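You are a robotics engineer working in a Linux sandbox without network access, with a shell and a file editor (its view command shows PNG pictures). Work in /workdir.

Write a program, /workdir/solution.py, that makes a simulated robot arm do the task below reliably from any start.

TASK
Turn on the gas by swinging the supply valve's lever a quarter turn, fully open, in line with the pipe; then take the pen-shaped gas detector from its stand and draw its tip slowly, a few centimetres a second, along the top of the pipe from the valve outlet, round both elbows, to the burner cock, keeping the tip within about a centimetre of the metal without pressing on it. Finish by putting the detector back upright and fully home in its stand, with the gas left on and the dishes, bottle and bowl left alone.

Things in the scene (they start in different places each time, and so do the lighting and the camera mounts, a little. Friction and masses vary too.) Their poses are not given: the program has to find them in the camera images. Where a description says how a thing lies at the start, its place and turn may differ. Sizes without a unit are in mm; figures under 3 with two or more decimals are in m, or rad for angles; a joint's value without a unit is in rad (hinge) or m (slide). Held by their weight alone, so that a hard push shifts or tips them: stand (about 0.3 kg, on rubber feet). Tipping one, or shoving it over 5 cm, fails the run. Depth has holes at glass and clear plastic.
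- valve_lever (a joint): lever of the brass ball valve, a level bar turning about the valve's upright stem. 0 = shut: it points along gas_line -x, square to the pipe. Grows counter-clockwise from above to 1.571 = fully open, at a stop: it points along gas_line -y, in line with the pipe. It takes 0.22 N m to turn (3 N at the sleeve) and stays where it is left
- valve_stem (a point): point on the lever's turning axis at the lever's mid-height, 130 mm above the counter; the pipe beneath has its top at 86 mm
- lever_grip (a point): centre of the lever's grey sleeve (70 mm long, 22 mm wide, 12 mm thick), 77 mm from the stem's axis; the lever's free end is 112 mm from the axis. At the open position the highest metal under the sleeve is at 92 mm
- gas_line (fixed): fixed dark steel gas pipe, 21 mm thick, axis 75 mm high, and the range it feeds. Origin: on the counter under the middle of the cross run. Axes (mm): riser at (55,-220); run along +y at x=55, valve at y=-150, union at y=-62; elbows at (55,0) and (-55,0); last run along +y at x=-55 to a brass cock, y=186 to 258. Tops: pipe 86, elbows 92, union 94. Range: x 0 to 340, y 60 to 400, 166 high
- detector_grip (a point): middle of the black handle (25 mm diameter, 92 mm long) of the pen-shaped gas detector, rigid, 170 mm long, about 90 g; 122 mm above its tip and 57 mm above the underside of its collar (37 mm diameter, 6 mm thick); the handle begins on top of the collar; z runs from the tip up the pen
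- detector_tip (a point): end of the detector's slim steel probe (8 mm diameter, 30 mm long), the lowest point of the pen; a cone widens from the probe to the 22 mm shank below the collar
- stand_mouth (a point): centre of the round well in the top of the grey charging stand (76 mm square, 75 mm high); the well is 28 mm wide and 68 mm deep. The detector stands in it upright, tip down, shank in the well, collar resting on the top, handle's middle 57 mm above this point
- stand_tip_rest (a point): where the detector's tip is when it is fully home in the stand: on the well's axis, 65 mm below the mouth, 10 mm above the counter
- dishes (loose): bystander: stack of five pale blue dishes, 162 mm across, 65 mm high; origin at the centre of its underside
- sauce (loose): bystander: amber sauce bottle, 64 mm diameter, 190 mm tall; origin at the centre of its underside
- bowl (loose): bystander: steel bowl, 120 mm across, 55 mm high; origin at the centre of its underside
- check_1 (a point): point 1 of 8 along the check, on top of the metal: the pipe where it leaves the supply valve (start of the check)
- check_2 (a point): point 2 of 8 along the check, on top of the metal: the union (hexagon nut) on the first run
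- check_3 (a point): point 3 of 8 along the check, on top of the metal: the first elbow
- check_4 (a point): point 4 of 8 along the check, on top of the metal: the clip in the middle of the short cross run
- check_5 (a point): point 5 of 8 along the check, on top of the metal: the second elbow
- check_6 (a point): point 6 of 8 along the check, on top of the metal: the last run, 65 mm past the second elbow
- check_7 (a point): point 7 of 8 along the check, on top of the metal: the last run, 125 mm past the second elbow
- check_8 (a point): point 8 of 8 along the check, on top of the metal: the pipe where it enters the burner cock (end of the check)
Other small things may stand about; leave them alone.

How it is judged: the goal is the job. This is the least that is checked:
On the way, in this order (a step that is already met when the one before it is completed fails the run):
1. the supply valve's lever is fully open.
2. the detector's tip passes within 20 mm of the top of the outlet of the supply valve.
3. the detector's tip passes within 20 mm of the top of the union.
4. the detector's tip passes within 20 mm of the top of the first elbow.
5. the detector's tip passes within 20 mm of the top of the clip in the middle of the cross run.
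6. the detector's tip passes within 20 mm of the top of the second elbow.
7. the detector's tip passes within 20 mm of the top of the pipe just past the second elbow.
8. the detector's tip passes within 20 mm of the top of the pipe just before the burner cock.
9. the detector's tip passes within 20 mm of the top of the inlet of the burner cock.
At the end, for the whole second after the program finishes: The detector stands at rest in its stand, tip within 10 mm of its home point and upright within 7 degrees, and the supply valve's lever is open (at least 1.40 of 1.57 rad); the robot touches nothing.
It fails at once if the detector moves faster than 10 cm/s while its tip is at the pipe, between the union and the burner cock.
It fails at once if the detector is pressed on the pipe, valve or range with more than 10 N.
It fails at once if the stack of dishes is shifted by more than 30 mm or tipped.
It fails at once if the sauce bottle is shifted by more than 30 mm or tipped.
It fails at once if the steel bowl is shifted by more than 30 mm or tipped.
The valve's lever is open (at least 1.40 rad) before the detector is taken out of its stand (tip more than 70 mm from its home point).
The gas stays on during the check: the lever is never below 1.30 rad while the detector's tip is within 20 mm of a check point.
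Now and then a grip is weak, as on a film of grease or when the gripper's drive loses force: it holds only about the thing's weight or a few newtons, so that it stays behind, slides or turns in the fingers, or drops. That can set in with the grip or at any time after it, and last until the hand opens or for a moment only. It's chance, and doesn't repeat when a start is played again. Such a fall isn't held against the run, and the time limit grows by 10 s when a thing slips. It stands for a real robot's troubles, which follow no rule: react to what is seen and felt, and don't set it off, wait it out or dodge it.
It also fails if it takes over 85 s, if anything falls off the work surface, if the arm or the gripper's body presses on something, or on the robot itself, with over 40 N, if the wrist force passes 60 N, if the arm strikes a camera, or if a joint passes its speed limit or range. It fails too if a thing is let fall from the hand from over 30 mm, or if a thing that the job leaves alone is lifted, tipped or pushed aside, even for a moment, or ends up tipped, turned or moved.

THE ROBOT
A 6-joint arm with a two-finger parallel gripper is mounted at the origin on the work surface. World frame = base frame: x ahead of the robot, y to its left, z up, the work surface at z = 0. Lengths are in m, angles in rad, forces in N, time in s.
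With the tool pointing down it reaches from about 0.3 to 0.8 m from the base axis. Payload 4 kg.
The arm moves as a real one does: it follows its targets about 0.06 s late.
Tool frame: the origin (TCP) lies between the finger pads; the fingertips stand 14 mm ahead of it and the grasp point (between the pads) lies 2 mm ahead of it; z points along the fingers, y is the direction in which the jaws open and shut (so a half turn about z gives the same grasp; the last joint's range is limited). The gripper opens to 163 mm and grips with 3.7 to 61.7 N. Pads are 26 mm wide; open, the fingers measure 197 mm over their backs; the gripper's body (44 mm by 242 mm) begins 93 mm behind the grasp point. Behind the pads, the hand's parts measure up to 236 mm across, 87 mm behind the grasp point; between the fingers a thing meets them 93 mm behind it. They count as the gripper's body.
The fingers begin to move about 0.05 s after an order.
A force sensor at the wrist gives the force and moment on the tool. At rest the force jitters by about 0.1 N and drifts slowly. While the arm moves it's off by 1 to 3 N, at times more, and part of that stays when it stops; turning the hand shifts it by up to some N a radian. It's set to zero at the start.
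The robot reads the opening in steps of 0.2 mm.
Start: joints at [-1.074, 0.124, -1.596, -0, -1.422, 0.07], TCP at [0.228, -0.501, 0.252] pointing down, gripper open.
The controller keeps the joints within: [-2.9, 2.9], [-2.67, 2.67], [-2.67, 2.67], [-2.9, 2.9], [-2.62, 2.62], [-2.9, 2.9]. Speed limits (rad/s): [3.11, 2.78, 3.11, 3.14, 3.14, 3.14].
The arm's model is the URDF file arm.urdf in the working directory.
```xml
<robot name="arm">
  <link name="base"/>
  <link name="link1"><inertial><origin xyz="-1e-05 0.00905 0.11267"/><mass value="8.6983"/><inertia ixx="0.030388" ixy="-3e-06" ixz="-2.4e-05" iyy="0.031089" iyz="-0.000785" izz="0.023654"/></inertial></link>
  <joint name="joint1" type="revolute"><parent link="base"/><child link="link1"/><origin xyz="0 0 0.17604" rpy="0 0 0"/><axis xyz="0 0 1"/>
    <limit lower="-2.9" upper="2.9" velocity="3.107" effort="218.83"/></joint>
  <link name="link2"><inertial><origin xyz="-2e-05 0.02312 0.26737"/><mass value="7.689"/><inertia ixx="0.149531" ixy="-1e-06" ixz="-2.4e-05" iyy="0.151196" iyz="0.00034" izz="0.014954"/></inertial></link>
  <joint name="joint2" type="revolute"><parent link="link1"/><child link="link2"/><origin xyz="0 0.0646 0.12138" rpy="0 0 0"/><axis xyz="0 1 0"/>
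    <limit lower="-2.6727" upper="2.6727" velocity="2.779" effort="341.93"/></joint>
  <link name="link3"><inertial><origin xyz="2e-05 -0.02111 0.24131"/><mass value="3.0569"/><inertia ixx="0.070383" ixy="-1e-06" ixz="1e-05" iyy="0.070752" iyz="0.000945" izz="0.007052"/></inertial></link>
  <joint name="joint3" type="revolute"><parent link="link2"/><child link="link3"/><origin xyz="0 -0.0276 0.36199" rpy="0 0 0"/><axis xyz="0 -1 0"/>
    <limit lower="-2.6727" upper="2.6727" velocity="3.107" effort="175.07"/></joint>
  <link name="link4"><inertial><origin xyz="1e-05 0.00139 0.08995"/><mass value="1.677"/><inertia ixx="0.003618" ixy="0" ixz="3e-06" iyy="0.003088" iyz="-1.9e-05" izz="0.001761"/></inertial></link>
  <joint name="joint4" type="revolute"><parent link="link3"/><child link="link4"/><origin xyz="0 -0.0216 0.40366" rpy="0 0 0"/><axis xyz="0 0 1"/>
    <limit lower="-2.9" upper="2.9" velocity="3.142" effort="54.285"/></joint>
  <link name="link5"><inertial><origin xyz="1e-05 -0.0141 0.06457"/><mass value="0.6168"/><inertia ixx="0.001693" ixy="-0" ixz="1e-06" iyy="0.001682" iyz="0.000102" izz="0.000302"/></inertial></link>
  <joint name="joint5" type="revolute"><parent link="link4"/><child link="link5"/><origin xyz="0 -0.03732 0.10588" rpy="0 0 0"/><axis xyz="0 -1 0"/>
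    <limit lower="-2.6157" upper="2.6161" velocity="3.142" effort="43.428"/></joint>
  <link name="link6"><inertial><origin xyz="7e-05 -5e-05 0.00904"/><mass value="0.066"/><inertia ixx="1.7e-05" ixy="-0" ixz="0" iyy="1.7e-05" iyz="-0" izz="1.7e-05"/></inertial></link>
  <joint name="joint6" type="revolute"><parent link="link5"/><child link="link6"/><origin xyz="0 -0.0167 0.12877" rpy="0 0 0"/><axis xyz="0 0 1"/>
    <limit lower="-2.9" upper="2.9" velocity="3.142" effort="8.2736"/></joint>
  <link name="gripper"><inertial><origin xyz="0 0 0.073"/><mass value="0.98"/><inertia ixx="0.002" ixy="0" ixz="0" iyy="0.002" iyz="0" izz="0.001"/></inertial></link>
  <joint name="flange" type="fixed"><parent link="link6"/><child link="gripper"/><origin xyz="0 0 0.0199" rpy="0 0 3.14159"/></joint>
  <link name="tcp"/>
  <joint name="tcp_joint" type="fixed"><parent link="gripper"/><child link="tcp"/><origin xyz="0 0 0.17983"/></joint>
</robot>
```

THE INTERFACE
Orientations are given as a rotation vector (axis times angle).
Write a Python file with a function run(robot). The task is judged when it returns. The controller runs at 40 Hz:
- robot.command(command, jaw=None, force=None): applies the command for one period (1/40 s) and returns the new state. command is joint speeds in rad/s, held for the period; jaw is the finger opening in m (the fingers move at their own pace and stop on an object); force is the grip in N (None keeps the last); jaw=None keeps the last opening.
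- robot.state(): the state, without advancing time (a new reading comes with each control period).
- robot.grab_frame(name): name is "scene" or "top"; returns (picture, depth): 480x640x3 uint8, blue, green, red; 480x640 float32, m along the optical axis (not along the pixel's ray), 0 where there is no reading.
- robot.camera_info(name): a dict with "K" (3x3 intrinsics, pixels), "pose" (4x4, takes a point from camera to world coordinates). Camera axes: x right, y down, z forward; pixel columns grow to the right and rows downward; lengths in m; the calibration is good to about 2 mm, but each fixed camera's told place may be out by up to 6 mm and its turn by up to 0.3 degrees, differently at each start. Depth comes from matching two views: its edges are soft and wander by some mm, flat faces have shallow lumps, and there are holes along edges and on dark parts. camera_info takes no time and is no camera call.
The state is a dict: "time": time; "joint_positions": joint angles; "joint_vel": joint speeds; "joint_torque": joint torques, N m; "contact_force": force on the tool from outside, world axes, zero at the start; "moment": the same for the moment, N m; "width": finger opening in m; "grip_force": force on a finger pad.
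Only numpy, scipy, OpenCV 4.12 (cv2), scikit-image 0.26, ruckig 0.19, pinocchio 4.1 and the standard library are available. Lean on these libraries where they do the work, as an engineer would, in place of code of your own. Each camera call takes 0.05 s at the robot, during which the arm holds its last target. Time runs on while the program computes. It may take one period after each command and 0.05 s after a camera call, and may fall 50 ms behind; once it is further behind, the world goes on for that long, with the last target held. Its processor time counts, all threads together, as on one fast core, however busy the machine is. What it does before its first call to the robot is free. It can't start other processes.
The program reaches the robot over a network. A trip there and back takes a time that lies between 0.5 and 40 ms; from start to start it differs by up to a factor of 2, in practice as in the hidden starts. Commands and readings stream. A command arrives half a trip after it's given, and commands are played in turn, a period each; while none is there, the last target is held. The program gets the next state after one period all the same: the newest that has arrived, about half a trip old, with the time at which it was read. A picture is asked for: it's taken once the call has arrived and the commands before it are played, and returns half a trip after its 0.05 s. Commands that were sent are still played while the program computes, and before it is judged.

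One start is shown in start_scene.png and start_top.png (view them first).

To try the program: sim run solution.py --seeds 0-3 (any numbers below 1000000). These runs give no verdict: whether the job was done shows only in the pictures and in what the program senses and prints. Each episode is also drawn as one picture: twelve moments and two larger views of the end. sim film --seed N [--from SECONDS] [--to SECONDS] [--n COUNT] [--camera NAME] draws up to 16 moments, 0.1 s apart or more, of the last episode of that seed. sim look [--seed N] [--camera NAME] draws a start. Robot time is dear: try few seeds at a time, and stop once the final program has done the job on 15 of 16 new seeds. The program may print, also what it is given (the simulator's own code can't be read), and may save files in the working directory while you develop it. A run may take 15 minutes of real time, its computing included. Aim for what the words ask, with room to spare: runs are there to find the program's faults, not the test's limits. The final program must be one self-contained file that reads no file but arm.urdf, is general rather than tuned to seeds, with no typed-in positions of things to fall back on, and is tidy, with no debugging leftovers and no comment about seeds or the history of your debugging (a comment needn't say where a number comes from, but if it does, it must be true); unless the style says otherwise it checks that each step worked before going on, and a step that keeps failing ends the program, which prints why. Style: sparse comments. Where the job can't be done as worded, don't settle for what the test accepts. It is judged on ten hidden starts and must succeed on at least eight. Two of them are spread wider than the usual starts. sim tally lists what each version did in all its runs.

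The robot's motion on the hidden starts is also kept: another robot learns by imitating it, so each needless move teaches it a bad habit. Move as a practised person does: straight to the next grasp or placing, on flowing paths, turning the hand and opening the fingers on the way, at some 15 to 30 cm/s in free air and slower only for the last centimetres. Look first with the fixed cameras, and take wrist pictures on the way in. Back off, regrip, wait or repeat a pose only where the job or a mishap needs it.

View /workdir/start_scene.png

View /workdir/start_top.png

```bash
cd /workdir; ls -la; sim --help; cat arm.urdf | head -50; nproc; python -V
```

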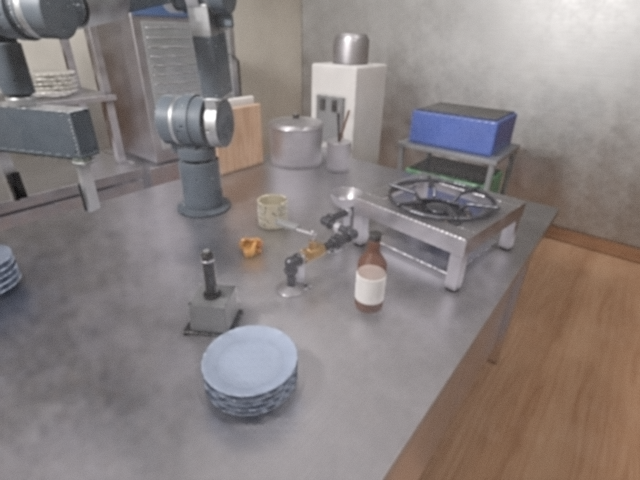

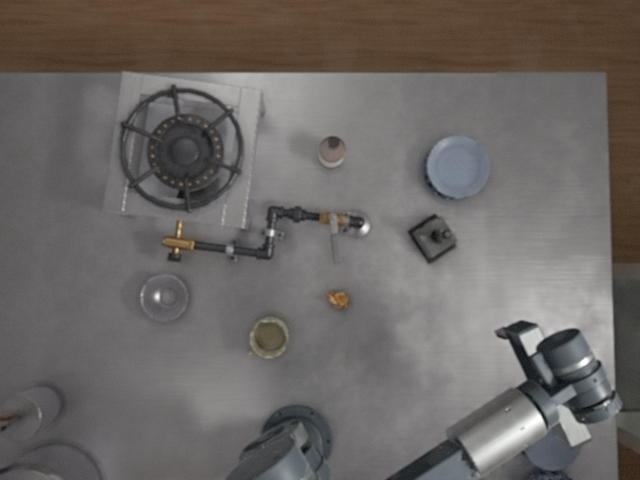

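```text
total 744
drwxr-xr-x  3 agent agent   4096 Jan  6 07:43 .
drwxr-xr-x 23 root  root    4096 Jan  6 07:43 ..
-rw-r--r--  1 agent agent   3061 Jan  1  1970 arm.urdf
drwxr-xr-x  2 agent agent   4096 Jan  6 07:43 pics
-rw-r--r--  1 agent agent 379468 Jan  1  1970 start_scene.png
-rw-r--r--  1 agent agent 362727 Jan  1  1970 start_top.png
usage: sim [-h] {run,look,film,tally} ...

positional arguments:
  {run,look,film,tally}

options:
  -h, --help            show this help message and exit
<robot name="arm">
  <link name="base"/>
  <link name="link1"><inertial><origin xyz="-1e-05 0.00905 0.11267"/><mass value="8.6983"/><inertia ixx="0.030388" ixy="-3e-06" ixz="-2.4e-05" iyy="0.031089" iyz="-0.000785" izz="0.023654"/></inertial></link>
  <joint name="joint1" type="revolute"><parent link="base"/><child link="link1"/><origin xyz="0 0 0.17604" rpy="0 0 0"/><axis xyz="0 0 1"/>
    <limit lower="-2.9" upper="2.9" velocity="3.107" effort="218.83"/></joint>
  <link name="link2"><inertial><origin xyz="-2e-05 0.02312 0.26737"/><mass value="7.689"/><inertia ixx="0.149531" ixy="-1e-06" ixz="-2.4e-05" iyy="0.151196" iyz="0.00034" izz="0.014954"/></inertial></link>
  <joint name="joint2" type="revolute"><parent link="link1"/><child link="link2"/><origin xyz="0 0.0646 0.12138" rpy="0 0 0"/><axis xyz="0 1 0"/>
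    <limit lower="-2.6727" upper="2.6727" velocity="2.779" effort="341.93"/></joint>
  <link name="link3"><inertial><origin xyz="2e-05 -0.02111 0.24131"/><mass value="3.0569"/><inertia ixx="0.070383" ixy="-1e-06" ixz="1e-05" iyy="0.070752" iyz="0.000945" izz="0.007052"/></inertial></link>
  <joint name="joint3" type="revolute"><parent link="link2"/><child link="link3"/><origin xyz="0 -0.0276 0.36199" rpy="0 0 0"/><axis xyz="0 -1 0"/>
    <limit lower="-2.6727" upper="2.6727" velocity="3.107" effort="175.07"/></joint>
  <link name="link4"><inertial><origin xyz="1e-05 0.00139 0.08995"/><mass value="1.677"/><inertia ixx="0.003618" ixy="0" ixz="3e-06" iyy="0.003088" iyz="-1.9e-05" izz="0.001761"/></inertial></link>
  <joint name="joint4" type="revolute"><parent link="link3"/><child link="link4"/><origin xyz="0 -0.0216 0.40366" rpy="0 0 0"/><axis xyz="0 0 1"/>
    <limit lower="-2.9" upper="2.9" velocity="3.142" effort="54.285"/></joint>
  <link name="link5"><inertial><origin xyz="1e-05 -0.0141 0.06457"/><mass value="0.6168"/><inertia ixx="0.001693" ixy="-0" ixz="1e-06" iyy="0.001682" iyz="0.000102" izz="0.000302"/></inertial></link>
  <joint name="joint5" type="revolute"><parent link="link4"/><child link="link5"/><origin xyz="0 -0.03732 0.10588" rpy="0 0 0"/><axis xyz="0 -1 0"/>
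    <limit lower="-2.6157" upper="2.6161" velocity="3.142" effort="43.428"/></joint>
  <link name="link6"><inertial><origin xyz="7e-05 -5e-05 0.00904"/><mass value="0.066"/><inertia ixx="1.7e-05" ixy="-0" ixz="0" iyy="1.7e-05" iyz="-0" izz="1.7e-05"/></inertial></link>
  <joint name="joint6" type="revolute"><parent link="link5"/><child link="link6"/><origin xyz="0 -0.0167 0.12877" rpy="0 0 0"/><axis xyz="0 0 1"/>
    <limit lower="-2.9" upper="2.9" velocity="3.142" effort="8.2736"/></joint>
  <link name="gripper"><inertial><origin xyz="0 0 0.073"/><mass value="0.98"/><inertia ixx="0.002" ixy="0" ixz="0" iyy="0.002" iyz="0" izz="0.001"/></inertial></link>
  <joint name="flange" type="fixed"><parent link="link6"/><child link="gripper"/><origin xyz="0 0 0.0199" rpy="0 0 3.14159"/></joint>
  <link name="tcp"/>
  <joint name="tcp_joint" type="fixed"><parent link="gripper"/><child link="tcp"/><origin xyz="0 0 0.17983"/></joint>
</robot>4
Python 3.13.15
```

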